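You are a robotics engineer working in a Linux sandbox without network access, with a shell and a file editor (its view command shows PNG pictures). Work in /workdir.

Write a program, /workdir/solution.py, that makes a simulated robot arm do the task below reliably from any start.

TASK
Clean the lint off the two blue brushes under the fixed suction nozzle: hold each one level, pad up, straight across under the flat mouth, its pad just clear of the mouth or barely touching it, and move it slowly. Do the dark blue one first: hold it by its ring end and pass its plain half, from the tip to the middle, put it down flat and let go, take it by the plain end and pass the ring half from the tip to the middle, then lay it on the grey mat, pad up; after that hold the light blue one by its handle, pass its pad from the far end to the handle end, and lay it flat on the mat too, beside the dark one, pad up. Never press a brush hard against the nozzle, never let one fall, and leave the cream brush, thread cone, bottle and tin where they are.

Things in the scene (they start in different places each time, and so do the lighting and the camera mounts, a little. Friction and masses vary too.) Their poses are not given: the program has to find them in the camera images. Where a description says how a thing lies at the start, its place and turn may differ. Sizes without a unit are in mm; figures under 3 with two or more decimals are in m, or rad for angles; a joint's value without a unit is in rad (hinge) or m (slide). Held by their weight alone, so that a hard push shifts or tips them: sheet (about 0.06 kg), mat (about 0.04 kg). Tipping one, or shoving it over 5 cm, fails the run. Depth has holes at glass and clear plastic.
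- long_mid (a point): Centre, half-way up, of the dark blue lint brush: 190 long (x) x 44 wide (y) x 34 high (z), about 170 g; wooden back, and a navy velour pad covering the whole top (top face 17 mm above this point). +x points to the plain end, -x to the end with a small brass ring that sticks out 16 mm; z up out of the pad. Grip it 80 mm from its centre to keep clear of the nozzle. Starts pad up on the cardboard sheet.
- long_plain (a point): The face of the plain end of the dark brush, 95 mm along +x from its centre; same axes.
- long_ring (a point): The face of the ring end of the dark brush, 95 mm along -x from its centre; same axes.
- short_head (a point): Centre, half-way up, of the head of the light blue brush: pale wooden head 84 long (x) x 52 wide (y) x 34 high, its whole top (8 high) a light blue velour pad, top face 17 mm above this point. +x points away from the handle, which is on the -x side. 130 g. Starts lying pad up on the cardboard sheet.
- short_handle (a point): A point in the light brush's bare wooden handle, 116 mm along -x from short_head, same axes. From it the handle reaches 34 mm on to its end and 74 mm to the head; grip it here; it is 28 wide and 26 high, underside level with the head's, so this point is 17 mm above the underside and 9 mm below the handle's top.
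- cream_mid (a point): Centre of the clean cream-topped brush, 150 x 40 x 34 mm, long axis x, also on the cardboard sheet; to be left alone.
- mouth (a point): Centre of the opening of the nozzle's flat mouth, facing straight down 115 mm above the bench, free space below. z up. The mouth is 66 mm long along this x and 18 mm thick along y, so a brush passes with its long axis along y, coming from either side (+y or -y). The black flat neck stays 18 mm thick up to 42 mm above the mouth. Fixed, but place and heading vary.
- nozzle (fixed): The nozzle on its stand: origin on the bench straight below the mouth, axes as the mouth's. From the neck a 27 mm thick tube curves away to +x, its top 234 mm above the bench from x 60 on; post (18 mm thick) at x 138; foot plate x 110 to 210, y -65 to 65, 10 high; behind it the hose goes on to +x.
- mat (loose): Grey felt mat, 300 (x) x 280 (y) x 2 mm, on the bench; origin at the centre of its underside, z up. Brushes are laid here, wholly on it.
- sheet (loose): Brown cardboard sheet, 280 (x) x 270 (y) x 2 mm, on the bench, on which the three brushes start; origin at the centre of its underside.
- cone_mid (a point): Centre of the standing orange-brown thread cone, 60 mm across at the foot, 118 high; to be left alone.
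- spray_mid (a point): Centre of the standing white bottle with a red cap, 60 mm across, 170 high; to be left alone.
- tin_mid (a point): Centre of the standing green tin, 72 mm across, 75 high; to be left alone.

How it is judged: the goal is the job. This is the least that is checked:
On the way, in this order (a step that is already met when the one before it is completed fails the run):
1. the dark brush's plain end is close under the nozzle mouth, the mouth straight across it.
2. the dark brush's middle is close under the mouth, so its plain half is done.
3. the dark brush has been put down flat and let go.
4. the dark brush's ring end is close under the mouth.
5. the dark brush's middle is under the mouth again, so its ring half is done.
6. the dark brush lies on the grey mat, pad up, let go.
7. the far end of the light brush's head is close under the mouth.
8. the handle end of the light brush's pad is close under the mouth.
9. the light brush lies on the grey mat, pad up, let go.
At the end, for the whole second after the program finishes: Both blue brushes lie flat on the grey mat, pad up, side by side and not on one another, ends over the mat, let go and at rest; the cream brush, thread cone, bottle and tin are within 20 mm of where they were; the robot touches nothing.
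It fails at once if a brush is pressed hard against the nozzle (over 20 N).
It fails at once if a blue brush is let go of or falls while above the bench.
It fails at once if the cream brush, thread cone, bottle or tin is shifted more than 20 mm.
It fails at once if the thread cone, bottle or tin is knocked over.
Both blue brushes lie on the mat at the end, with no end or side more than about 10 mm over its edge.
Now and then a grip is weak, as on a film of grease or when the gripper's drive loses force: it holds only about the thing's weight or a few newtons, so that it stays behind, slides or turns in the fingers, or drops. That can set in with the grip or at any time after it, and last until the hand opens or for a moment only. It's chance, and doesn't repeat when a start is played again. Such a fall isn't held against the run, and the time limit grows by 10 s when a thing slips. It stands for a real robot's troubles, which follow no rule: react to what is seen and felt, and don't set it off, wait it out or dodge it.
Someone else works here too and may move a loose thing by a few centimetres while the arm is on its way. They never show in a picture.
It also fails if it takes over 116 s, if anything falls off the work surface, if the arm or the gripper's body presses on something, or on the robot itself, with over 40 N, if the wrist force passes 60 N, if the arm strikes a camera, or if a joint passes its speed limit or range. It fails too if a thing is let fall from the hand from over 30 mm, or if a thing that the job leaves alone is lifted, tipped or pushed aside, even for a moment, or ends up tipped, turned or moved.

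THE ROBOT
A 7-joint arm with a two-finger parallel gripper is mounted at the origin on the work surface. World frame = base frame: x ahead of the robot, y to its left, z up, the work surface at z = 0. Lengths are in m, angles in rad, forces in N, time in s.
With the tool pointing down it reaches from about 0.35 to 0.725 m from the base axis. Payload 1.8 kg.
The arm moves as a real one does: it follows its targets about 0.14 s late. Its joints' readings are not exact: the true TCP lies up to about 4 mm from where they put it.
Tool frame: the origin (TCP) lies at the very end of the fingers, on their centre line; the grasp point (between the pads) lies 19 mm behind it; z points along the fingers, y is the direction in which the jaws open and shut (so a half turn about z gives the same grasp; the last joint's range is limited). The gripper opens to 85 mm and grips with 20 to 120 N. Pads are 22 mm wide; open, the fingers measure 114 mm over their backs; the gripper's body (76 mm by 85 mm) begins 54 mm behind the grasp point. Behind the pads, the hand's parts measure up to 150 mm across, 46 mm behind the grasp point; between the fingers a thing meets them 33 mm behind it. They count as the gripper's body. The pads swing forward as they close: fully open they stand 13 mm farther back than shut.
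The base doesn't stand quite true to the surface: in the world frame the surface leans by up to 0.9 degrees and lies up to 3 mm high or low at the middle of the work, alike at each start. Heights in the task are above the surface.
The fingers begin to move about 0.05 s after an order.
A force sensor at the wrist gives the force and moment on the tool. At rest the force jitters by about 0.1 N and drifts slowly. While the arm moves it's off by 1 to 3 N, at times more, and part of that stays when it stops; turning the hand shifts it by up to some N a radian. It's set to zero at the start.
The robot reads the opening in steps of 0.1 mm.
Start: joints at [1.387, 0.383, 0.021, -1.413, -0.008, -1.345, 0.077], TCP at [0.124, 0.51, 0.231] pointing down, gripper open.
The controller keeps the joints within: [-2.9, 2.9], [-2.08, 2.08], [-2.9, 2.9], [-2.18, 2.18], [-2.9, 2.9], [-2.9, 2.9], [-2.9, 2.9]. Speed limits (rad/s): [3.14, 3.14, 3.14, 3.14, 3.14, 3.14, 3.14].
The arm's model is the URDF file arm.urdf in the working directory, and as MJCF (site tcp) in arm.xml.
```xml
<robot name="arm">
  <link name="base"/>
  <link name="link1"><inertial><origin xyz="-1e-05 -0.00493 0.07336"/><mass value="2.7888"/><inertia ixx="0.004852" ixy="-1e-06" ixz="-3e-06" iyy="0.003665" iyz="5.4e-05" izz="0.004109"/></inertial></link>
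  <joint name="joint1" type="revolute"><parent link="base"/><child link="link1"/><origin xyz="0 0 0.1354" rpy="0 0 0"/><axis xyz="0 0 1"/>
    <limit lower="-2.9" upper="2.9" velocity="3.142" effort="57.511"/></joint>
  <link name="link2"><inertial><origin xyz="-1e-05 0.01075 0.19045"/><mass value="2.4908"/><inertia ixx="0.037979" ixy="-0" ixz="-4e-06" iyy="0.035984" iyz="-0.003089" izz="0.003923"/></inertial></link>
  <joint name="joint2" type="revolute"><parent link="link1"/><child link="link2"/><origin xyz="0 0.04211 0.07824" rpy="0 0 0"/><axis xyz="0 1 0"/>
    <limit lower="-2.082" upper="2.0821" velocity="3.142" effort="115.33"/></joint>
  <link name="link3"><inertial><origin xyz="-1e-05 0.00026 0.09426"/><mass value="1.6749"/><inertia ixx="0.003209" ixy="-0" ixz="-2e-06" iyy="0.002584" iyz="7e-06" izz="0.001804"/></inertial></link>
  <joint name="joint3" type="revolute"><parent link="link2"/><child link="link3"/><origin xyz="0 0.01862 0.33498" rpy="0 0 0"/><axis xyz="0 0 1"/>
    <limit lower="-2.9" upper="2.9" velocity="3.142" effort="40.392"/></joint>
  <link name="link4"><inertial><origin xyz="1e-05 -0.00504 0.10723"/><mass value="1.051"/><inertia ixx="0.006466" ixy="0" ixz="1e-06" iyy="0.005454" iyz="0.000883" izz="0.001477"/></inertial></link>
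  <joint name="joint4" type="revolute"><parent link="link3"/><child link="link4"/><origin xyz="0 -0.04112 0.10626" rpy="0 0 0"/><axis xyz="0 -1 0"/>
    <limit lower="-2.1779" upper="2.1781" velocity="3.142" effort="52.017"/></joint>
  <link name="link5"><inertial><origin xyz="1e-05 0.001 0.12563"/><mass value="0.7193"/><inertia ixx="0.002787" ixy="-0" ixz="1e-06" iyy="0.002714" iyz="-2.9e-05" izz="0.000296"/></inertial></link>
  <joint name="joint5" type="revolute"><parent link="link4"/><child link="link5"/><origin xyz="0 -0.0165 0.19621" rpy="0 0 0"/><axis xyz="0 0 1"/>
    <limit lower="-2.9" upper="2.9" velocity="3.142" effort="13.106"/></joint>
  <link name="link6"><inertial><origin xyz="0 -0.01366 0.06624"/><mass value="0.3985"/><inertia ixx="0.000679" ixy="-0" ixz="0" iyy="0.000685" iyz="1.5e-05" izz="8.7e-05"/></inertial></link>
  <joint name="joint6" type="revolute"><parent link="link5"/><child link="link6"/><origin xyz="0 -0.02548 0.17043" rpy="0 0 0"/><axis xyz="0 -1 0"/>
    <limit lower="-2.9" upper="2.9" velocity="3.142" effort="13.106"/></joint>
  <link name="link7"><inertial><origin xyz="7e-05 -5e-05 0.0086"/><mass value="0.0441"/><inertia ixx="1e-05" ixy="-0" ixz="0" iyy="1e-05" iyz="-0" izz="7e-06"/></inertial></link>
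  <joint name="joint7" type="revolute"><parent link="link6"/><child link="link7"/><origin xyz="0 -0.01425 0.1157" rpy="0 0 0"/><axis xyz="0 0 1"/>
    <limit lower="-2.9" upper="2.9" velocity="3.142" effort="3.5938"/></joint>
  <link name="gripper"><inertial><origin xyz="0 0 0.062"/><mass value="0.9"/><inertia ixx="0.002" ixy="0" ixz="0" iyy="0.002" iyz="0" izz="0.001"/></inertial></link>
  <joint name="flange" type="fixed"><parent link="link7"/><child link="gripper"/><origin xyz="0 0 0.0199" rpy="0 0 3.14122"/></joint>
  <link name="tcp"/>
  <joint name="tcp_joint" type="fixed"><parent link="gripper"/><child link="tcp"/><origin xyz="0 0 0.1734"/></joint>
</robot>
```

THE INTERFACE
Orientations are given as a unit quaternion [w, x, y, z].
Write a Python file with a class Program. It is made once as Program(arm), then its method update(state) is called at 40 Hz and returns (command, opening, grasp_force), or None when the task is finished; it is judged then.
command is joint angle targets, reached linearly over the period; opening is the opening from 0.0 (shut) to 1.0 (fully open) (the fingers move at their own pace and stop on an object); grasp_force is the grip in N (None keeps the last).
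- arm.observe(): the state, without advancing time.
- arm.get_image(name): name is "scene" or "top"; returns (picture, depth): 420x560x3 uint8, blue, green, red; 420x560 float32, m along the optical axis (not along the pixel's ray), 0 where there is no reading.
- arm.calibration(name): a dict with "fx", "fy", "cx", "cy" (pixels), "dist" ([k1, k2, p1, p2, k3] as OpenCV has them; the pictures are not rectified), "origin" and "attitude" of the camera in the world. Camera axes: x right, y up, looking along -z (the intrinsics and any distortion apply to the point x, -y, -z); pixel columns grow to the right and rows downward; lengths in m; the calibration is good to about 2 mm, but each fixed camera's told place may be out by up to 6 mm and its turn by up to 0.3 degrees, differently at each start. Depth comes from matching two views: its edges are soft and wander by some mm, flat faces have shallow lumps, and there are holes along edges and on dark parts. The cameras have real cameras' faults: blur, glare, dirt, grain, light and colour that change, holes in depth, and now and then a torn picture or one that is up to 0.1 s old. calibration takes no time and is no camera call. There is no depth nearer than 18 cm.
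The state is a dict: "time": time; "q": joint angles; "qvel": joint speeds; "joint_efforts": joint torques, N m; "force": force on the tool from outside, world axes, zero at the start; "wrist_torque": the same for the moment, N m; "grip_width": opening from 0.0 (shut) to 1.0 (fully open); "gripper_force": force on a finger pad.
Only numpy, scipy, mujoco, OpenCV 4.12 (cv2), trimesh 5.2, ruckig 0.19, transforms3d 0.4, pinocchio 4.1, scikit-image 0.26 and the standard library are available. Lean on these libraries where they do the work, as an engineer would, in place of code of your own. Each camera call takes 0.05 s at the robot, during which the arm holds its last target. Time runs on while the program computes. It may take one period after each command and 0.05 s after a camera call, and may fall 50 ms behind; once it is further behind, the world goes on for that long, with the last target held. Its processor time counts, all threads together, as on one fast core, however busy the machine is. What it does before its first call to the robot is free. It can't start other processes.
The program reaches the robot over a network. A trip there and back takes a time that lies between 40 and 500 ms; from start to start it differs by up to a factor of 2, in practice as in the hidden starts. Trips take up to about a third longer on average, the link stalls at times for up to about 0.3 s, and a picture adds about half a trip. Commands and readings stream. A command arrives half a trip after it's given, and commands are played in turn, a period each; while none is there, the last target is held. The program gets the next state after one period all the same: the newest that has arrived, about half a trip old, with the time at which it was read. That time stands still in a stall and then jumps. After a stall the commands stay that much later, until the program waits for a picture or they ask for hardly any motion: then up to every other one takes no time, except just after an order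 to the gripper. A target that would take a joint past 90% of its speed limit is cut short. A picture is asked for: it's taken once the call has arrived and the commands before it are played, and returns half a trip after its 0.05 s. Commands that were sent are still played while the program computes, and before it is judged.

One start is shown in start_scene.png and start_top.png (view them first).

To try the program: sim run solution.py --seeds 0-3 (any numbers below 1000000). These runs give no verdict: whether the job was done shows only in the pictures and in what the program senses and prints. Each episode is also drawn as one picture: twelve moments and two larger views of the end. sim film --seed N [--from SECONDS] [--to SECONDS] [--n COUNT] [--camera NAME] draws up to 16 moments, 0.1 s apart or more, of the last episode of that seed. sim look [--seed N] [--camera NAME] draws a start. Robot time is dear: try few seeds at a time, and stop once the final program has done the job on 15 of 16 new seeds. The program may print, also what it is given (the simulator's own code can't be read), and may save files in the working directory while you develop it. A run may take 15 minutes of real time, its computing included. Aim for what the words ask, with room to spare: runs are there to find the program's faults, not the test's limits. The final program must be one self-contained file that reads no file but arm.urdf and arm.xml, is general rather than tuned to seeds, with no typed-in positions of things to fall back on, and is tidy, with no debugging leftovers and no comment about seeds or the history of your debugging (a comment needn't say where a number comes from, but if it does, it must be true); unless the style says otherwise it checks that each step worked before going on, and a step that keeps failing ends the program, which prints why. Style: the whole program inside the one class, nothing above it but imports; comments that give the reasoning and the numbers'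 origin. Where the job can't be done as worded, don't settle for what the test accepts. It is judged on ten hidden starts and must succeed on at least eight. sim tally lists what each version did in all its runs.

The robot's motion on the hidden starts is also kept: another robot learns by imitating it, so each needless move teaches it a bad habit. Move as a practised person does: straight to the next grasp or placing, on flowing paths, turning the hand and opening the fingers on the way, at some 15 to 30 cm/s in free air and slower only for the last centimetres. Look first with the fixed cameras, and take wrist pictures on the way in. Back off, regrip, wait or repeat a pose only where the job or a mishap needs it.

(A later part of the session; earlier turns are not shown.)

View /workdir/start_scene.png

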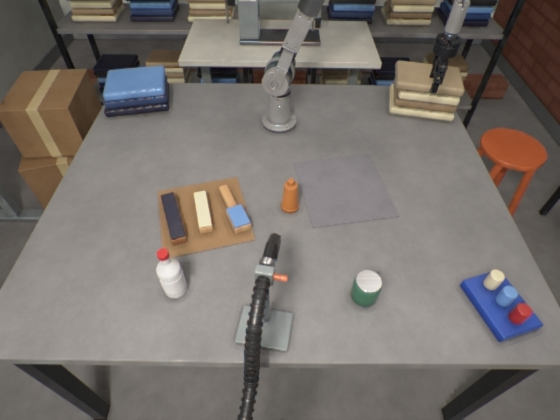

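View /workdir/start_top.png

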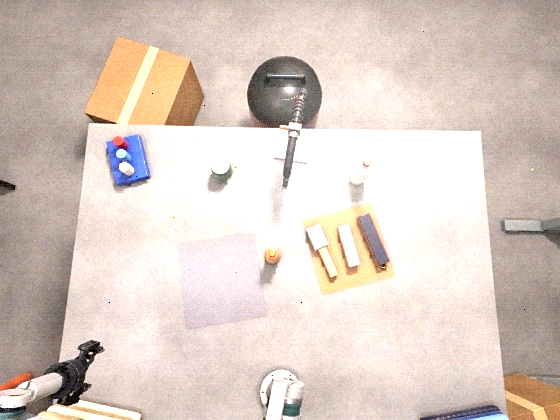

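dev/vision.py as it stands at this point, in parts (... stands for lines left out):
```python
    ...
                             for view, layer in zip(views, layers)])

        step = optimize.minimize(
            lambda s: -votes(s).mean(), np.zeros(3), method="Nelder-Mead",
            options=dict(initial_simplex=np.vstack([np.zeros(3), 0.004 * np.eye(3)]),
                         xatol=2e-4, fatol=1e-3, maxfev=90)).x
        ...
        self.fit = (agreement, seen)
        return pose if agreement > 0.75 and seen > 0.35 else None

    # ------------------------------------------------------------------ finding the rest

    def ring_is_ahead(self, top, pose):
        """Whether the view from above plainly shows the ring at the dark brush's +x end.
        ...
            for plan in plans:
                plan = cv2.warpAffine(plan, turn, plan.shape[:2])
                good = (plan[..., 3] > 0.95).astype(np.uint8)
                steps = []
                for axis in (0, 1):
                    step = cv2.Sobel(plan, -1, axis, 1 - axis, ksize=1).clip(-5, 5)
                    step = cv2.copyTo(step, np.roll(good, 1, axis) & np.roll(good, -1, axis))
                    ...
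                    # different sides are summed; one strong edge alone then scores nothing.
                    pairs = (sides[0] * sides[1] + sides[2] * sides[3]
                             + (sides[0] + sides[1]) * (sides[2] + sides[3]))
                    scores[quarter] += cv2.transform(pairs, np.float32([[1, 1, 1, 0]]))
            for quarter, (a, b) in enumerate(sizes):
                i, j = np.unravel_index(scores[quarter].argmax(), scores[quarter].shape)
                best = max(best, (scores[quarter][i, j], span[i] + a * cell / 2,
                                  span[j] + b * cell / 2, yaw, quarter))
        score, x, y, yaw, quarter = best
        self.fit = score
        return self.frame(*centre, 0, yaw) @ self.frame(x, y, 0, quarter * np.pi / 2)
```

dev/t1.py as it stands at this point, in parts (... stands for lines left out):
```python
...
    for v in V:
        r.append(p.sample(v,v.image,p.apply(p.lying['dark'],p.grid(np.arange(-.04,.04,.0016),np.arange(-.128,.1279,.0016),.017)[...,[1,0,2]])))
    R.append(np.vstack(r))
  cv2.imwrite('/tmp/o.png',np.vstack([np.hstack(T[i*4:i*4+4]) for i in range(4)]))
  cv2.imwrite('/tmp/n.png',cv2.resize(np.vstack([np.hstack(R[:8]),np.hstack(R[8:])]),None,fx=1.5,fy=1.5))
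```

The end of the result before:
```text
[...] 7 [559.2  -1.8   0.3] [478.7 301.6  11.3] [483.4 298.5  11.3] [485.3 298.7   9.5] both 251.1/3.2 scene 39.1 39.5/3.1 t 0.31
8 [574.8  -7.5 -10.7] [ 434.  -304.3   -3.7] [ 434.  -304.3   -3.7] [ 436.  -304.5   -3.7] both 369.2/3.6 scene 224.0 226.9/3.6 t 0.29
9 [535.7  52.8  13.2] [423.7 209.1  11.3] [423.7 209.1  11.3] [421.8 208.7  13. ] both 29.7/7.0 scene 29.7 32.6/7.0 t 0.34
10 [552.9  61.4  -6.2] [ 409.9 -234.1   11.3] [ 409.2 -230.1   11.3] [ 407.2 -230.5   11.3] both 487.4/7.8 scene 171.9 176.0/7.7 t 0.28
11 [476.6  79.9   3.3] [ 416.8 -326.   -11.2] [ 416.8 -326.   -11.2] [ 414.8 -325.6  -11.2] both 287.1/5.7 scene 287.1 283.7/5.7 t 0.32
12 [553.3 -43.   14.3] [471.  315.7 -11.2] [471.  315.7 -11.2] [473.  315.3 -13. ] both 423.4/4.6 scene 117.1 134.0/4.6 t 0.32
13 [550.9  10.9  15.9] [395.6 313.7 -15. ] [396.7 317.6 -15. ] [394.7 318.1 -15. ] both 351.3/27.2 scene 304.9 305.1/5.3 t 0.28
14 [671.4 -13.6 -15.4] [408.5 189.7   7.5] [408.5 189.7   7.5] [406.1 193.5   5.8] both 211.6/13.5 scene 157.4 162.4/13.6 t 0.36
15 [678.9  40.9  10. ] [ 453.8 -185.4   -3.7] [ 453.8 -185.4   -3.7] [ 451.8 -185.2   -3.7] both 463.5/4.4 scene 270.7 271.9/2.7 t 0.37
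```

```bash
cd /workdir/dev; python - <<'E'
s=open('vision.py').read()
s=s.replace('''                    scores[quarter] += cv2.transform(pairs, np.float32([[1, 1, 1, 0]]))
''','''                    scores[quarter] += (cv2.transform(pairs, np.float32([[1, 1, 1, 0]]))
                                        * bare[rows, columns])
''').replace("                steps = []\n","                bare = cv2.blur(plan[..., 3], (65, 65)) > 0.3  # rules out the sheet's fringe\n                steps = []\n")
s=s.replace('''        self.fit = score
        return self.frame(*centre, 0, yaw) @ self.frame(x, y, 0, quarter * np.pi / 2)
''','''        self.fit = score
        if score < 10:  # a faint mat scores 25, a plain one hundreds
            return None
        return self.frame(*centre, 0, yaw) @ self.frame(x, y, 0, quarter * np.pi / 2)
''')
s=s.replace("lambda s: -votes(s).mean(), np.zeros(3)","lambda s: 30 * s @ s - votes(s).mean(), np.zeros(3)")
s=s.replace('''    # ------------------------------------------------------------------ finding the rest
''','''    def pad_offsets(self, views, name, pose):
        """Per view, how far the measured surface lies above the pad of a brush at `pose`.

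        Returns the x of the points probed and the offsets. They keep 10 mm inside the pad,
        where the soft edges do not reach, and clear of the fingers.
        """
        back, front, width, height = self.SHAPES[name][0]
        xs = np.arange(back + 0.011, front - 0.010, 0.003)
        xs = xs[np.abs(xs - self.held.at) > 0.03]
        points = self.apply(pose, self.grid(
            xs, np.linspace(0.011 - width / 2, width / 2 - 0.011, 7), height))
        offsets = []
        for view in views:
            ray = points - view.camera.pose[:3, 3]
            ratio = self.sample(view, view.depth, points) / (ray @ view.camera.pose[:3, 2])
            offsets.append((ratio - 1) * (ray @ pose[:3, 2]))
        return np.broadcast_to(xs[:, None], np.shape(offsets)), np.array(offsets)

    def see_held(self, views):
        """The pose of the brush in the hand, or None if it is not there or hangs steeply."""
        name, at = self.held.name, self.held.at
        pose = self.frame(*self.pose) @ self.held.grip
        pivot = self.frame(at, 0, 0.02)

        def swung(pose, rise, pitch):
            return pose @ pivot @ self.frame(0, 0, rise, 0, pitch) @ np.linalg.inv(pivot)

        # A slipping brush turns about the jaws' axis, its free end sinking.
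        angles = -np.sign(at) * np.arange(-0.04, 0.7, 0.02)
        hits = [np.mean(np.abs(self.pad_offsets(views, name, swung(pose, 0, a))[1]) < 0.005)
                for a in angles]
        if max(hits) < 0.2:
            return None
        pose = swung(pose, 0, angles[np.argmax(hits)])
        for refit in (True, False):
            for band in (0.008, 0.005):
                xs, offsets = self.pad_offsets(views, name, pose)
                good = np.abs(offsets) < band
                # The lumps in the depth leave the pad's mean height good to under 1 mm but its
                # slope only to about 1 degree. The fingers' height is known better than that,
                # so it enters as one more measurement.
                hand_error = (np.linalg.inv(pose) @ self.frame(*self.pose) @ self.held.grip
                              @ pivot)[2, 3] - pivot[2, 3]
                terms = np.c_[np.ones(good.sum()), at - xs[good]]
                trust = np.sqrt(0.1 * good.sum())
                rise, pitch = np.linalg.lstsq(
                    np.vstack([terms, [trust, 0]]), np.r_[offsets[good], trust * hand_error],
                    rcond=None)[0]
                pose = swung(pose, rise, pitch)
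            if refit:
                # The jaws fix the heading better than the outline does; only the shift is used.
                fitted, agreement, _ = self.fit_outline(views, name, pose)
                if agreement > 0.6:
                    pose[:2, 3] = fitted[:2, 3]
        self.fit = (agreement, [np.round(1e3*np.mean(o[g]),1) if g.any() else None for o, g in zip(offsets, good)], good.mean((1, 2)))
        return pose

    # ------------------------------------------------------------------ finding the rest
''')
open('vision.py','w').write(s)
E
cat > init.py <<'E'
    # Where the dark brush is held by its ring end and by its plain end, and the light one.
    # The light one's handle is taken 4 mm beyond the point named, for room at the nozzle.
    RING_GRIP, PLAIN_GRIP, HANDLE_GRIP = -0.080, 0.080, -0.120
    GRIP_DEPTH = 0.006  # TCP above the brush's underside: more than the arm's 4 mm of error
    GRIP_FORCE = 100.0  # held at one end, a brush twists the pads with up to 0.14 N m
    JAW_SPAN = 0.085
    HOVER = 0.045  # lift that takes the fingertips well over a lying brush

    PAD_GAP = 0.003  # pad to mouth in a pass: just clear, given about 1 mm of error
    PASS_SPEED = 0.03
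    RUN_UP = 0.028  # tip to the mouth's centre before a pass, so that the cameras see the tip
    RUN_UP_DROP = 0.008  # and this much lower, until the pad's height has been measured
    OVERRUN = 0.004  # a pass goes this far beyond its mark, to cover errors along the brush

    SPEED, ACCELERATION = 0.28, 0.8
    TURN_LEVER = 0.17  # a turn counts as the way made by a held brush's tip
    MARGIN = 0.028  # room sought around obstacles; the lagging arm cuts corners by some mm
    SPACING = 0.085  # between the brushes' axes on the mat: leaves room for an open finger
    ATTEMPTS = 4

    def __init__(self, arm):
        self.arm = arm
        self.model = mujoco.MjModel.from_xml_path("arm.xml")
        self.data = mujoco.MjData(self.model)
        self.bench = np.eye(4)
        self.bench[:3, :3] = Rotation.from_rotvec(
            [self.BENCH_SLOPE[1], -self.BENCH_SLOPE[0], 0]).as_matrix()
        self.bench[2, 3] = self.BENCH_HEIGHT
        self.cameras = {name: self.make_camera(name) for name in ("scene", "top")}
        self.lying = {}  # poses of the brushes that are not in the hand
        self.held = None
        self.gap = self.JAW_SPAN  # the opening asked for, in m
        self.force = self.GRIP_FORCE
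        self.steps = self.job()

    def update(self, state):
        self.state = state
        try:
            next(self.steps)
        except StopIteration:
            return None
        except self.Failure as failure:
            print(f"Giving up: {failure}")
            return None
        return self.q.copy(), self.gap / self.JAW_SPAN, self.force

    def say(self, text):
        print(f"{self.state['time']:6.1f} s  {text}")

E
cat > motion.py <<'E'
    # ------------------------------------------------------------------ the arm

    def hand_at(self, q):
        """The hand's frame for joint angles: at the TCP, z up out of the wrist, y the jaws."""
        self.data.qpos[:] = q
        mujoco.mj_kinematics(self.model, self.data)
        tool = np.eye(4)
        tool[:3, :3] = self.data.site_xmat[0].reshape(3, 3) * [1, -1, -1]
        tool[:3, 3] = self.data.site_xpos[0]
        return np.linalg.solve(self.bench, tool)

    def pose_of(self, frame):
        """A hand frame as a pose, with the yaw's winding that the last joint can reach."""
        pose = np.r_[frame[:3, 3], self.heading(frame), np.arctan2(-frame[2, 0], frame[2, 2])]
        twist = self.twist(pose)
        pose[3] += twist - self.wrap(twist)
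        return pose

    @staticmethod
    def twist(poses):
        """The last joint's angle; the wrist lies 36.6 mm aside of the arm's plane (URDF)."""
        x, y, yaw = poses[..., 0], poses[..., 1], poses[..., 3]
        return np.arctan2(y, x) + 0.0366 / np.hypot(x, y) - yaw

    def solve(self, pose):
        """Steps the joint targets to a hand pose. Joint 3 stays put, keeping the elbow up."""
        goal = self.frame(*pose)
        free = [0, 1, 3, 4, 5, 6]
        jacobian = np.zeros((6, 7))
        q = self.q.copy()
        for _ in range(3):
            hand = self.hand_at(q)
            mujoco.mj_comPos(self.model, self.data)
            mujoco.mj_jacSite(self.model, self.data, jacobian[:3], jacobian[3:], 0)
            error = np.array([goal[:3, 3] - hand[:3, 3], Rotation.from_matrix(
                goal[:3, :3] @ hand[:3, :3].T).as_rotvec()]) @ self.bench[:3, :3].T
            j = jacobian[:, free]
            q[free] += np.linalg.solve(j.T @ j + 1e-5 * np.eye(6), j.T @ error.ravel())
        limit = self.model.jnt_range[:, 1] - 0.02
        self.q = np.clip(np.clip(q, self.q - 0.065, self.q + 0.065), -limit, limit)
        self.pose = np.array(pose)

    # ------------------------------------------------------------------ planning

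    def spheres(self, gap, name=None, grip=None):
        """Spheres (x, y, z, radius) covering the hand, and a brush held at `grip`."""
        rows = [(0, 0, z, radius) for z, radius in (
            (0.110, 0.043), (0.140, 0.043), (0.175, 0.043), (0.22, 0.045), (0.27, 0.05))]
        for side in (-1, 1):  # pad, knuckle, and the links that span 150 mm when open
            rows += [(0, side * (gap / 2 + out), z, radius) for out, z, radius in (
                (0.005, 0.013, 0.011), (0.005, 0.030, 0.011), (0.010, 0.048, 0.014))]
            rows += [(0, side * (0.040 + 0.2 * gap), 0.068, 0.019), (0, side * 0.042, 0.092, 0.020)]
        if name:
            for back, front, width, height in self.SHAPES[name]:
                radius = height / 2 + 0.002
                xs = np.linspace(back + 0.012, front - 0.012, round((front - back) / 0.027))
                if name == "dark":
                    xs = np.r_[back - 0.002, xs]  # the ring
                ys = {-(width - height) / 2, (width - height) / 2} if width > 0.03 else {0}
                rows += [(*self.apply(grip, [x, y, height / 2]), radius) for x in xs for y in ys]
        return np.array(rows, np.float32)

    def obstacles(self, without=None):
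        blocks = self.fixed.copy()
        for name, pose in self.lying.items():
            if name != without:
                blocks += [self.block(pose, a, b, -width / 2, width / 2, 0, pose[2, 3] + height)
                           for a, b, width, height in self.SHAPES[name]]
        return blocks

    def room(self, poses, spheres, blocks, bench=False):
        """Per pose and sphere, the distance to the nearest obstacle."""
        x, y, z, yaw, pitch = np.moveaxis(np.asarray(poses, np.float32)[..., None], -2, 0)
        sx, sy, sz, radius = spheres.T
        ahead = np.cos(pitch) * sx + np.sin(pitch) * sz
        centres = np.stack([x + np.cos(yaw) * ahead - np.sin(yaw) * sy,
                            y + np.sin(yaw) * ahead + np.cos(yaw) * sy,
                            z + np.cos(pitch) * sz - np.sin(pitch) * sx], -1)
        room = self.distance(centres, blocks).min(-1)
        return (np.minimum(room, centres[..., 2]) if bench else room) - radius

    def overreach(self, poses):
        """How far poses lie outside the arm's range (m; 0 inside).

        From the URDF: the shoulder is 214 mm up and the wrist 309 mm behind the TCP; with the
        elbow a little short of folded or straight they are 0.40 to 0.785 m apart.
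        """
        x, y, z, yaw, pitch = np.moveaxis(poses, -1, 0)
        lean = 0.309 * np.sin(pitch)
        span = np.sqrt((x + lean * np.cos(yaw)) ** 2 + (y + lean * np.sin(yaw)) ** 2
                       + (z + 0.309 * np.cos(pitch) - 0.214) ** 2)
        return (np.maximum(0.40 - span, 0) + np.maximum(span - 0.785, 0)
                + 0.1 * np.maximum(np.abs(self.twist(poses)) - 2.78, 0))

    def hazard(self, poses, spheres, blocks):
        """The price of stopping at each pose, as metres of detour worth making to avoid it."""
        poses = np.asarray(poses)
        room = self.room(poses, spheres, blocks).min(-1)
        return (np.maximum(0.016 - room, 0) / 0.008) ** 2 + 500 * self.overreach(poses)

    def way(self, a, b):
        step = np.asarray(b) - a
        step[..., 3:] *= self.TURN_LEVER
        return np.linalg.norm(step, axis=-1)

    def route(self, goal, leave, arrive, spheres):
        """A short, smooth path to `goal` that keeps clear of everything.

        It is a spline that sets off along `leave` and comes in from `arrive`. Its three free
        control points start from the best of some plain arcs and are then optimised.
        """
        start, blocks = self.pose, self.obstacles()
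        leave, arrive = np.r_[leave, 0, 0], np.r_[arrive, 0, 0]
        head = np.array([start, start + leave / 2, start + leave])
        tail = np.array([goal + arrive, goal + arrive / 2, goal])
        knots = np.r_[[0] * 4, 0.08, 0.27, 0.5, 0.73, 0.92, [1] * 4]
        basis = BSpline.design_matrix(np.linspace(0, 1, 44), knots, 3).toarray()
        scale = np.array([1, 1, 1, self.TURN_LEVER, self.TURN_LEVER])
        first, second = (np.diff(np.eye(9), n, axis=0) for n in (1, 2))
        stiffness = first.T @ first + 0.6 * second.T @ second

        def control(free):
            return np.vstack([head, free.reshape(3, 5) / scale, tail])

        def trouble(poses):
            lack = np.maximum(self.MARGIN - self.room(poses, spheres, blocks, bench=True), 0)
            return 6 * (lack ** 2).sum(-1) + 3000 * (lack ** 3).max(-1) + 300 * self.overreach(poses) ** 2

        def cost(free, gradient=True):
            points = control(free)
            pull = stiffness @ (points * scale)
            if not gradient:
                return np.sum(points * scale * pull) + trouble(basis @ points).sum()
            nudges = np.vstack([np.zeros(5), np.diag(2e-4 / scale)[:4]])
            here, *nudged = trouble(basis @ points + nudges[:, None])
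            slope = 2 * pull
            slope[:, :4] += basis.T @ (np.array(nudged) - here).T / 2e-4
            return np.sum(points * scale * pull) + here.sum(), slope[3:6].ravel()

        line = np.linspace(head[2], tail[0], 5)[1:4]
        inward = -line[:, :2] / np.linalg.norm(line[:, :2], axis=1, keepdims=True)
        arcs = []
        for up in (0.0, 0.07, 0.14, 0.24):
            for back in (0.0, 0.08, 0.16):
                for turned in ((0.25, 0.5, 0.75), (0.7, 1, 1), (0, 0, 0.3)):
                    arc = line + np.c_[back * inward, np.full(3, up), np.zeros((3, 2))]
                    arc[:, 3] = start[3] + np.multiply(turned, goal[3] - start[3])
                    arcs.append((arc * scale).ravel())
        arcs.sort(key=lambda arc: cost(arc, gradient=False))
        # The ends may be tighter than the margin, as when a brush is set down.
        least = min(0.006, self.room([start, goal], spheres, blocks).min() - 0.002)
        for arc in arcs[:6]:
            free = optimize.minimize(cost, arc, jac=True, method="L-BFGS-B",
                                     options=dict(maxfun=30, ftol=1e-3)).x
            path = BSpline(knots, control(free), 3)(np.linspace(0, 1, 150))
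            if (self.room(path, spheres, blocks).min() >= least
                    and self.overreach(path).max() < 0.008):
                return path
        raise self.Failure("no clear path for the hand")

    def grasp_pose(self, name, at, flip):
        return self.pose_of(self.lying[name] @ self.frame(at, 0, self.GRIP_DEPTH, flip))

    def nominal_grip(self, at, flip):
        """The brush's pose in the hand's frame."""
        return np.linalg.inv(self.frame(at, 0, self.GRIP_DEPTH, flip))

    def holding(self, brush, grip):
        """The hand pose that puts the held brush at the pose `brush`."""
        return self.pose_of(brush @ np.linalg.inv(grip))

    def width_at(self, name, at):
        return next(width for a, b, width, _ in self.SHAPES[name] if a <= at <= b)

    def pass_poses(self, name, at, side):
        """Brush poses for a pass from one side (+1 or -1 along the nozzle's y).

        They are: waiting; up at the mouth with the tip about to enter; finished.
        """
        back, front = self.SHAPES[name][0][:2]
        way = -np.sign(at)  # towards the tip, along the brush's x
        tip, last = (front if way > 0 else back), (0.0 if name == "dark" else back)
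        under = self.nozzle @ self.frame(
            0, 0, self.MOUTH_HEIGHT - self.PAD_GAP - self.BRUSH_HEIGHT, -side * way * np.pi / 2)
        return [under @ self.frame(-x, 0, z) for x, z in (
            (tip + way * self.RUN_UP, -self.RUN_UP_DROP), (tip + way * 0.012, 0),
            (last - way * self.OVERRUN, 0))]

    def pass_options(self, name, at, grip):
        """For either side of the nozzle: the side, hazard, and first and last hand poses."""
        spheres = self.spheres(self.width_at(name, at), name, grip)
        blocks = self.obstacles(without=name)[2:]  # the pass is meant to come close to the neck
        options = []
        for side in (-1, 1):
            first, _, last = (self.holding(p, grip) for p in self.pass_poses(name, at, side))
            hazard = self.hazard(np.linspace(first, last, 12), spheres, blocks).max()
            options.append((side, hazard + 100 * (abs(first[3] - last[3]) > 1), first, last))
        return options

    def mat_margin(self, name, pose):
        """How far inside the mat's edges a brush lies."""
        corners = [(x, y * width / 2, 0) for a, b, width, _ in self.SHAPES[name]
                   for x in (a, b) for y in (-1, 1)]
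        local = self.apply(np.linalg.solve(self.mat, pose), corners)
        return np.min(np.divide(self.MAT_SIZE, 2) - np.abs(local[:, :2]))

    def beside(self, dark):
        """Poses for the light brush alongside the dark one, middle to middle."""
        middle = (self.SHAPES["light"][0][1] + self.SHAPES["light"][1][0]) / 2
        return [dark @ self.frame(0, side * self.SPACING, 0, flip) @ self.frame(-middle, 0, 0)
                for side in (-1, 1) for flip in (0, np.pi)]

    def spot_costs(self, name, at, grip, spots):
        """Hand poses that lay the brush on each spot, and what speaks against each."""
        poses = np.array([self.holding(spot, grip) for spot in spots])
        spheres = self.spheres(self.width_at(name, at) + 0.02, name, grip)
        blocks = self.obstacles(without=name)
        hazard = np.maximum(self.hazard(poses, spheres, blocks),
                            self.hazard(poses + [0, 0, self.HOVER, 0, 0], spheres, blocks))
        return poses, hazard

    def choose_spot(self, name, at, grip, origin, regrip):
        """Where on the mat to lay the brush, coming from `origin`: (cost, hand pose, spot)."""
        if name == "light":
            spots = [spot @ self.frame(x, 0, 0) for spot in self.beside(self.lying["dark"])
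                     for x in (0, -0.015, 0.015)]
        else:
            across = (-0.07, 0.0, 0.07) if regrip else (-0.06, -0.0425, 0.0425, 0.06)
            spots = [self.mat @ self.frame(0, 0, self.LAYER, turn * np.pi / 2) @ self.frame(x, y, 0)
                     for turn in range(4) for x in (0, -0.02, 0.02) for y in across]
        poses, cost = self.spot_costs(name, at, grip, spots)
        cost += self.way(origin, poses)
        # Keeping to the middle leaves room for the mat to be moved meanwhile.
        edge = lambda name, spot: (max(0.05 - self.mat_margin(name, spot), 0) / 0.04) ** 2
        cost += [(0.2 if regrip else 1) * edge(name, spot) for spot in spots]
        if regrip:  # then comes the grasp at the other end, and the pass from there
            after = []
            for flip in (0, np.pi):
                other = self.nominal_grip(-at, flip)
                grasps, hazard = self.spot_costs(name, -at, other, spots)
                after += [hazard + self.way(poses, grasps) + risk + self.way(grasps, first)
                          for _, risk, first, _ in self.pass_options(name, -at, other)]
            cost += np.min(after, axis=0)
        elif name == "dark":  # the light brush must fit beside it
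            others = [other for spot in spots for other in self.beside(spot)]
            hazard = np.min([self.spot_costs("light", self.HANDLE_GRIP, self.nominal_grip(
                self.HANDLE_GRIP, flip), others)[1] for flip in (0, np.pi)], axis=0)
            cost += (hazard + [edge("light", other) for other in others]).reshape(-1, 4).min(1)
        best = np.argmin(cost)
        return cost[best], poses[best], spots[best]

    def choose_hold(self, name, at, cleaning, regrip):
        """Which way round to turn the jaws, and from which side to pass, for the least way."""
        options = []
        for flip in (0, np.pi):
            grip, grasp = self.nominal_grip(at, flip), self.grasp_pose(name, at, flip)
            cost = self.way(self.pose, grasp) + 500 * self.overreach(grasp)
            passes = self.pass_options(name, at, grip) if cleaning else [(0, 0, grasp, grasp)]
            options += [(cost + hazard + self.way(grasp, first)
                         + self.choose_spot(name, at, grip, last, regrip)[0], flip, side)
                        for side, hazard, first, last in passes]
        return min(options)[1:]

    # ------------------------------------------------------------------ moving

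    def follow(self, path, speed=SPEED, gentle=False, gap=None):
        """Runs along a path within the speed limits, slowly at its end if `gentle`.

        The fingers go to `gap` once the hand is under way.
        """
        steps = self.way(path[:-1], path[1:]) + 1e-9
        along = np.r_[0, np.cumsum(steps)]
        direction = np.diff(path[:, :3], axis=0) / steps[:, None]
        bend = np.linalg.norm(np.diff(direction, axis=0), axis=1) / steps[1:]
        v = np.minimum(speed, np.sqrt(self.ACCELERATION / (np.r_[1, bend, 1] + 1e-6)))
        if gentle:
            v = np.minimum(v, 0.02 + 4 * (along[-1] - along))
        v[0] = v[-1] = 0
        for i in range(1, len(v)):
            v[i] = min(v[i], np.sqrt(v[i - 1] ** 2 + 2 * self.ACCELERATION * steps[i - 1]))
        for i in range(len(v) - 2, -1, -1):
            v[i] = min(v[i], np.sqrt(v[i + 1] ** 2 + 2 * self.ACCELERATION * steps[i]))
        times = np.r_[0, np.cumsum(2 * steps / (v[:-1] + v[1:]))]
        ticks = np.arange(-2 * self.TICK, times[-1] + 3 * self.TICK, self.TICK)
        poses = np.array([np.interp(ticks, times, column) for column in path.T]).T
        poses = ndimage.uniform_filter1d(poses, 5, axis=0, mode="nearest")  # softens the jerk
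        for tick, pose in zip(ticks, poses):
            if gap is not None and tick > min(0.6, times[-1] / 2):
                self.gap = gap
            self.solve(pose)
            yield
            self.watch()

    def through(self, *poses):
        """Straight lines from the present pose through others, the corners rounded."""
        corners = np.array([self.pose, *poses])
        along = np.r_[0, np.cumsum(self.way(corners[:-1], corners[1:]) + 1e-9)]
        samples = np.linspace(-0.004, along[-1] + 0.004, 200)
        path = np.array([np.interp(samples, along, column) for column in corners.T]).T
        size = max(1, min(round(0.006 / (samples[1] - samples[0])), 100))
        return ndimage.uniform_filter1d(path, size, axis=0, mode="nearest")

    def pause(self, seconds):
        for _ in range(round(seconds / self.TICK)):
            yield
            self.watch()

    def settle(self):
        """Waits until the readings, which come late, show the arm at rest on its target."""
        for _ in range(60):
            if (np.abs(self.state["q"] - self.q).max() < 0.012
                    and np.abs(self.state["qvel"][:4]).max() < 0.012):
                return
            yield from self.pause(self.TICK)

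    def watch(self):
        """Checks the newest readings; called after every command."""
        if np.linalg.norm(self.state["force"]) > 30:
            raise self.Failure("the hand has run into something")

E
cat > job.py <<'E'
    # ------------------------------------------------------------------ the job

    def look(self):
        return [self.picture("scene"), self.picture("top")]

    def survey(self):
        """Finds everything before the arm sets off; a torn picture is simply taken again."""
        for _ in range(self.ATTEMPTS):
            views = self.look()
            for view in views:
                self.level_camera(view)
            self.align_cameras(*views)
            self.lying = {}
            for name in ("light", "dark", "cream"):
                pose = self.find_brush(views, name)
                if pose is not None:
                    self.lying[name] = pose
            self.nozzle, self.mat = self.find_nozzle(views), self.find_mat(views)
            missing = [f"{name} brush" for name in self.SHAPES if name not in self.lying]
            missing += [name for name in ("nozzle", "mat") if getattr(self, name) is None]
            if not missing:
                break
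            yield
        else:
            raise self.Failure("cannot find the " + " or the ".join(missing))
        self.fixed = self.nozzle_blocks() + self.find_standing(views)
        # The ring is a pixel thick and is lost in glare. Unless it plainly shows otherwise,
        # it is taken to lie at the same end as the handle, as the brushes are laid out alike.
        about = self.frame(0, 0, 0, np.pi)
        if self.lying["dark"][:2, 0] @ self.lying["light"][:2, 0] < 0:
            self.lying["dark"] = self.lying["dark"] @ about
        if self.ring_is_ahead(views[1], self.lying["dark"]):
            self.lying["dark"] = self.lying["dark"] @ about

    def relocate(self, name):
        """Looks for a lying brush again, as it may have been moved; returns the views."""
        views = [self.picture("scene")]
        before = self.lying[name]
        pose = self.find_brush(views, name, before)
        if pose is None or np.linalg.norm(pose[:2, 3] - before[:2, 3]) > 0.008:
            views.append(self.picture("top"))
            pose = self.find_brush(views, name, before)
        self.say(f"relocate {name} {self.fit} {len(views)} {None if pose is None else (pose[:2,3]-before[:2,3])*1e3}")
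        if pose is None:
            raise self.Mishap(f"the {name} brush is not where it was")
        self.lying[name] = pose
        return views

    def pick(self, name, at, flip):
        """Takes a lying brush at the point `at` along it."""
        width = self.width_at(name, at)
        gap = width + 0.026
        up = np.array([0, 0, self.HOVER, 0, 0])
        for _ in range(self.ATTEMPTS):
            hover = self.grasp_pose(name, at, flip) + up
            leave = [0, 0, max(0.0, 0.06 - self.pose[2])]
            yield from self.follow(self.route(hover, leave, [0, 0, 0.01], self.spheres(gap)), gap=gap)
            self.relocate(name)
            grasp = self.grasp_pose(name, at, flip)
            if self.way(hover, grasp + up) < 0.02:
                break
        else:
            raise self.Mishap(f"the {name} brush keeps moving")
        self.say(f"room {self.room([grasp], self.spheres(gap), self.obstacles(without=name)).min()}")
        yield from self.follow(self.through(grasp + 0.7 * up, grasp), 0.15, gentle=True)
        self.gap, self.force = 0.0, self.GRIP_FORCE
        widths = []
        for _ in range(100):
            yield from self.pause(self.TICK)
            widths.append(self.state["grip_width"] * self.JAW_SPAN)
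            if widths[-1] < width + 0.004 and self.state["gripper_force"] > 0.6 * self.GRIP_FORCE:
                break
        self.held = SimpleNamespace(name=name, at=at, grip=self.nominal_grip(at, flip))
        del self.lying[name]
        if abs(widths[-1] - width) > 0.004:
            raise self.Mishap(f"the fingers did not close on the {name} brush")

    def carry(self, goal, leave, arrive, gentle=False):
        held = self.held
        spheres = self.spheres(self.width_at(held.name, held.at), held.name, held.grip)
        yield from self.follow(self.route(goal, leave, arrive, spheres), gentle=gentle)

    def clean(self, side):
        """Brings the held brush to the nozzle, measures how it lies, and passes it."""
        held = self.held
        poses = self.pass_poses(held.name, held.at, side)
        outward = side * self.nozzle[:3, 1]
        yield from self.carry(self.holding(poses[0], held.grip), [0, 0, 0.05], 0.02 * outward)
        yield from self.pause(0.25)
        seen = self.see_held(self.look())
        if seen is None:
            raise self.Mishap(f"the {held.name} brush has slipped")
        self.report(seen, poses[0])
        held.grip = np.linalg.solve(self.frame(*self.pose), seen)
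        yield from self.follow(self.through(*(self.holding(p, held.grip) for p in poses[1:])),
                               self.PASS_SPEED)
        yield from self.pause(0.15)
        views = self.look()
        self.report(self.see_held(views), poses[2])
        yield from self.probe(poses, side)
        return views

    def report(self, seen, want):
        if seen is None: return self.say("unseen")
        d = np.linalg.solve(want, seen)
        self.say(f"held {np.round(d[:3,3]*1e3,1)} pitch {np.degrees(-d[2,0]):.2f} {self.fit}")

    def probe(self, poses, side):
        yield from ()

    def lay(self, leave, regrip):
        """Lays the held brush on the mat and lets go."""
        held = self.held
        _, goal, spot = self.choose_spot(held.name, held.at, held.grip, self.pose, regrip)
        yield from self.carry(goal, leave, [0, 0, 0.04], gentle=True)
        yield from self.settle()
        self.say("release")
        self.held = None
        self.lying[held.name] = spot
        width = self.width_at(held.name, held.at)
        self.gap = width + 0.02
        for _ in range(100):
            yield from self.pause(self.TICK)
            if self.state["grip_width"] * self.JAW_SPAN > width + 0.008:
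                break

    def job(self):
        self.q = np.array(self.state["q"], float)
        self.pose = self.pose_of(self.hand_at(self.q))
        yield from self.survey()
        for name, at, regrip in (("dark", self.RING_GRIP, True), ("dark", self.PLAIN_GRIP, False),
                                 ("light", self.HANDLE_GRIP, False)):
            flip, side = self.choose_hold(name, at, True, regrip)
            self.say(f"{name} {at} flip {flip} side {side}")
            yield from self.pick(name, at, flip)
            self.say("picked")
            yield from self.clean(side)
            yield from self.lay(0.04 * side * self.nozzle[:3, 1] - [0, 0, 0.02], regrip)
        yield from self.follow(self.through(self.pose + [0, 0, 0.1, 0, 0]))
        yield from self.settle()
E
cat > build.sh <<'E'
cd /workdir/dev; cat head.py init.py vision.py motion.py job.py > ../solution.py
E
sh build.sh
cat > t5.py <<'E'
# kinematic dry run of the planner on recorded starts
import sys,os,time,pickle,numpy as np,cv2
os.chdir('/workdir');sys.path.insert(0,'.');cv2.setNumThreads(1)
from solution import Program
np.set_printoptions(precision=2,suppress=True,linewidth=200)
class Arm:
    def __init__(s,d):s.d=d
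    def calibration(s,n):return s.d['cal'][n]
    def get_image(s,n):return s.d[n][0]
class P(Program):
    def relocate(s,n):pass
    def see_held(s,v):return s.frame(*s.pose)@s.held.grip
    def report(s,*a):pass
    def say(s,t):
        if 'flip' in t or 'room' in t:s.o.append(t[:42])
    def route(s,g,l,a,sp):
        t=time.time();p=super().route(g,l,a,sp);s.r.append('%.2f/%d/%d/z%d'%(s.way(p[:-1],p[1:]).sum(),(time.time()-t)*1e3,s.room(p[20:-20],sp,s.obstacles()).min()*1e3,p[:,2].max()*1e3));return p
    def choose_hold(s,*a):
        t=time.time();r=super().choose_hold(*a);s.r.append('[%d]'%((time.time()-t)*1e3));return r
T=[]
for sd in range(16):
    d=pickle.load(open(f'data/s{sd}.pkl','rb'));p=P(Arm(d));p.o=[];p.r=[];st=dict(d['st']);Q=[];X=[];err=0
    while 1:
        c=p.update(st)
        if c is None:break
        Q.append(c[0]);X.append(np.r_[p.pose,p.held is not None]);err=max(err,np.linalg.norm(p.hand_at(c[0])[:3,3]-p.pose[:3]))
        st.update(q=c[0],qvel=np.zeros(7),time=st['time']+.025,grip_width=c[1] or (.028 if abs(p.pose[2])<.02 and len([x for x in p.o if 'flip' in x])==3 else .044)/.085,gripper_force=0 if c[1] else 100)
    Q=np.array(Q);print(sd,'T %.1f'%st['time'],'err %.1f'%(err*1e3),abs(Q).max(0),abs(np.diff(Q,axis=0)).max()*40,'\n  ',p.o,'\n  ',*p.r)
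    v=p.picture('scene');im=p.sample(v,v.image,p.grid(np.arange(.95,.1,-.0025),np.arange(.6,-.6,-.0025),0.))
    px=lambda P:(int((.6-P[1])/.0025),int((.95-P[0])/.0025))
    for i,x in enumerate(X):
        cv2.circle(im,px(x),1,(0,0,255) if x[5] else (0,160,0),-1)
    for n,b in p.lying.items():
        for a,bb,w,_ in p.SHAPES[n]:cv2.polylines(im,[np.array([px(q) for q in p.apply(b,[[a,-w/2,0],[bb,-w/2,0],[bb,w/2,0],[a,w/2,0]])])],True,(255,0,0))
    cv2.circle(im,px(p.nozzle[:3,3]),4,(255,255,0),-1)
    T.append(im)
cv2.imwrite('/tmp/o.png',np.vstack([np.hstack(T[i*4:i*4+4]) for i in range(4)]))
E
OMP_NUM_THREADS=1 python t5.py
```

View /tmp/o.png

```text
0 T 37.6 err 0.0 [1.4  0.98 0.03 2.04 0.04 1.37 2.54] 1.526689208523857 
   ['dark -0.08 flip 3.141592653589793 side 1', 'room 0.013570331037044525', 'dark 0.08 flip 3.141592653589793 side -1', 'room 0.20226940512657166', 'light -0.12 flip 0 side 1', 'room 0.04028446227312088'] 
   [48] 0.51/30/37/z236 0.32/68/31/z81 0.58/76/18/z145 [96] 0.21/21/27/z67 0.26/35/32/z76 0.35/45/24/z84 [9] 0.49/38/31/z112 0.32/35/28/z76 0.71/53/12/z147
1 T 37.4 err 0.0 [1.4  0.87 0.03 2.14 0.03 1.34 1.8 ] 1.0411795934748636 
   ['dark -0.08 flip 0 side -1', 'room 0.029204070568084717', 'dark 0.08 flip 0 side 1', 'room 0.11140144616365433', 'light -0.12 flip 0 side -1', 'room 0.08381547033786774'] 
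   [32] 0.93/27/38/z236 0.42/60/25/z80 0.33/45/22/z84 [92] 0.21/18/26/z66 0.14/36/27/z76 0.18/32/23/z84 [6] 0.66/28/23/z151 0.39/29/40/z76 0.33/41/19/z83
2 T 37.3 err 0.0 [1.4  0.8  0.03 1.85 0.04 1.34 2.2 ] 1.4972205142179007 
   ['dark -0.08 flip 3.141592653589793 side 1', 'room 0.03991969674825668', 'dark 0.08 flip 3.141592653589793 side -1', 'room 0.22971981763839722', 'light -0.12 flip 0 side 1', 'room 0.015877114608883858'] 
   [32] 0.49/20/39/z236 0.35/63/25/z83 0.54/130/18/z168 [128] 0.21/28/27/z66 0.21/46/29/z76 0.30/36/23/z83 [9] 0.74/33/26/z137 0.30/47/29/z79 0.57/103/12/z151
Giving up: no clear path for the hand
3 T 37.5 err 0.0 [1.4  0.67 0.03 2.15 0.04 1.34 2.24] 1.6409311611072752 
   ['dark -0.08 flip 0 side 1', 'room 0.019571838900446892', 'dark 0.08 flip 0 side 1', 'room 0.13991466164588928', 'light -0.12 flip 0 side -1', 'room 0.10385499894618988'] 
   [29] 0.85/52/45/z236 0.76/118/20/z135 0.39/47/24/z84 [86] 0.21/17/27/z68 0.36/36/27/z76 0.39/64/23/z84 [9] 0.87/33/23/z126 0.42/45/32/z76
Giving up: no clear path for the hand
4 T 9.9 err 0.0 [1.4  0.71 0.03 1.63 0.03 1.34 2.17] 1.2291850582526331 
   ['dark -0.08 flip 3.141592653589793 side 1', 'room 0.022462280467152596'] 
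   [51] 0.54/33/38/z236 0.32/73/29/z81
Giving up: no clear path for the hand
5 T 11.8 err 0.0 [1.4  0.7  0.03 2.15 0.03 1.34 2.05] 1.144846293530204 
   ['dark -0.08 flip 0 side -1', 'room 0.02918669581413269'] 
   [36] 0.95/46/41/z236 0.43/58/25/z83
6 T 36.4 err 0.0 [1.4  0.85 0.03 1.89 0.03 1.34 2.13] 1.3669767114472275 
   ['dark -0.08 flip 3.141592653589793 side 1', 'room 0.031526267528533936', 'dark 0.08 flip 3.141592653589793 side -1', 'room 0.1767984926700592', 'light -0.12 flip 3.141592653589793 side 1', 'room 0.030295712873339653'] 
   [59] 0.53/36/39/z236 0.28/49/30/z81 0.51/87/16/z138 [83] 0.21/17/27/z68 0.16/51/30/z76 0.28/48/23/z84 [7] 0.67/39/20/z140 0.27/29/34/z93 0.51/47/14/z127
Giving up: no clear path for the hand
7 T 11.3 err 0.0 [1.4  0.66 0.03 2.15 0.03 1.34 1.87] 1.453138175734372 
   ['dark -0.08 flip 0 side -1', 'room 0.020338481292128563'] 
   [44] 0.84/42/39/z236 0.39/58/29/z79
8 T 38.4 err 0.0 [1.4  0.81 0.03 1.93 0.04 1.34 2.69] 1.709780359194485 
   ['dark -0.08 flip 0 side 1', 'room 0.0321853905916214', 'dark 0.08 flip 0 side -1', 'room 0.15973590314388275', 'light -0.12 flip 0 side 1', 'room 0.032831884920597076'] 
   [31] 0.37/19/37/z236 0.52/56/27/z89 0.52/105/21/z123 [125] 0.21/26/27/z68 0.23/43/32/z76 0.39/55/24/z83 [10] 0.61/37/25/z100 0.47/48/27/z85 0.66/65/19/z102
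Giving up: no clear path for the hand
9 T 11.1 err 0.0 [1.4  0.67 0.03 1.95 0.03 1.34 1.98] 1.5511568318031799 
   ['dark -0.08 flip 0 side -1', 'room 0.03652968257665634'] 
   [52] 0.82/43/18/z236 0.36/51/31/z76
10 T 37.3 err 0.0 [1.4  0.74 0.03 2.07 0.04 1.34 2.2 ] 1.231861669795391 
   ['dark -0.08 flip 0 side 1', 'room 0.015250686556100845', 'dark 0.08 flip 0 side -1', 'room 0.15091226994991302', 'light -0.12 flip 0 side 1', 'room 0.027907462790608406'] 
   [37] 0.45/21/38/z236 0.37/54/30/z79 0.53/106/19/z151 [136] 0.21/27/27/z68 0.22/47/32/z76 0.33/49/20/z84 [9] 0.63/48/24/z148 0.36/46/25/z76 0.58/120/22/z156
11 T 39.7 err 0.0 [1.4  0.75 0.03 2.14 0.04 1.34 2.15] 1.409589475102777 
   ['dark -0.08 flip 3.141592653589793 side 1', 'room 0.016160059720277786', 'dark 0.08 flip 3.141592653589793 side -1', 'room 0.27558180689811707', 'light -0.12 flip 0 side 1', 'room 0.02974984608590603'] 
   [47] 0.46/27/37/z236 0.30/42/32/z76 0.70/110/18/z145 [124] 0.21/25/27/z68 0.34/50/36/z76 0.48/68/21/z83 [10] 0.77/47/21/z145 0.33/53/27/z82 0.76/103/1/z202
12 T 41.7 err 0.0 [1.4  0.89 0.03 2.15 0.04 1.34 2.51] 1.4798284316933463 
   ['dark -0.08 flip 0 side -1', 'room 0.037240732461214066', 'dark 0.08 flip 0 side 1', 'room 0.1828899085521698', 'light -0.12 flip 0 side -1', 'room 0.028150243684649467'] 
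   [51] 0.81/30/35/z236 0.44/49/26/z76 0.65/137/20/z159 [102] 0.22/24/27/z69 0.29/49/33/z76 0.48/108/13/z84 [5] 0.82/23/24/z123 0.40/27/37/z76 0.73/73/20/z150
13 T 40.1 err 0.0 [1.4  0.77 0.03 2.11 0.04 1.34 2.19] 1.4059798340176766 
   ['dark -0.08 flip 0 side -1', 'room 0.019816817715764046', 'dark 0.08 flip 0 side 1', 'room 0.21176962554454803', 'light -0.12 flip 0 side -1', 'room 0.09854753315448761'] 
   [48] 0.90/38/23/z236 0.42/61/29/z80 0.51/125/21/z116 [121] 0.21/25/27/z68 0.24/43/32/z76 0.39/43/23/z83 [6] 0.75/48/24/z148 0.39/38/35/z76 0.63/90/21/z104
14 T 39.4 err 0.0 [1.4  0.77 0.03 2.12 0.04 1.34 2.45] 1.612079562074129 
   ['dark -0.08 flip 0 side -1', 'room 0.02495613880455494', 'dark 0.08 flip 0 side -1', 'room 0.07027678191661835', 'light -0.12 flip 3.141592653589793 side -1', 'room 0.027730630710721016'] 
   [30] 0.98/24/29/z236 0.29/48/36/z90 0.70/59/21/z84 [125] 0.21/25/27/z67 0.44/64/22/z79 0.37/59/23/z83 [8] 0.48/57/25/z146 0.31/39/34/z81 0.43/73/23/z84
Giving up: no clear path for the hand
15 T 16.8 err 0.0 [1.4  0.98 0.03 2.12 0.04 1.44 1.92] 1.2896600366115591 
   ['dark -0.08 flip 0 side -1', 'room 0.020085996016860008', 'dark 0.08 flip 0 side -1', 'room 0.1038372665643692'] 
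   [46] 0.49/27/37/z236 0.87/64/20/z244 0.51/35/24/z83 [117] 0.21/26/26/z64
```

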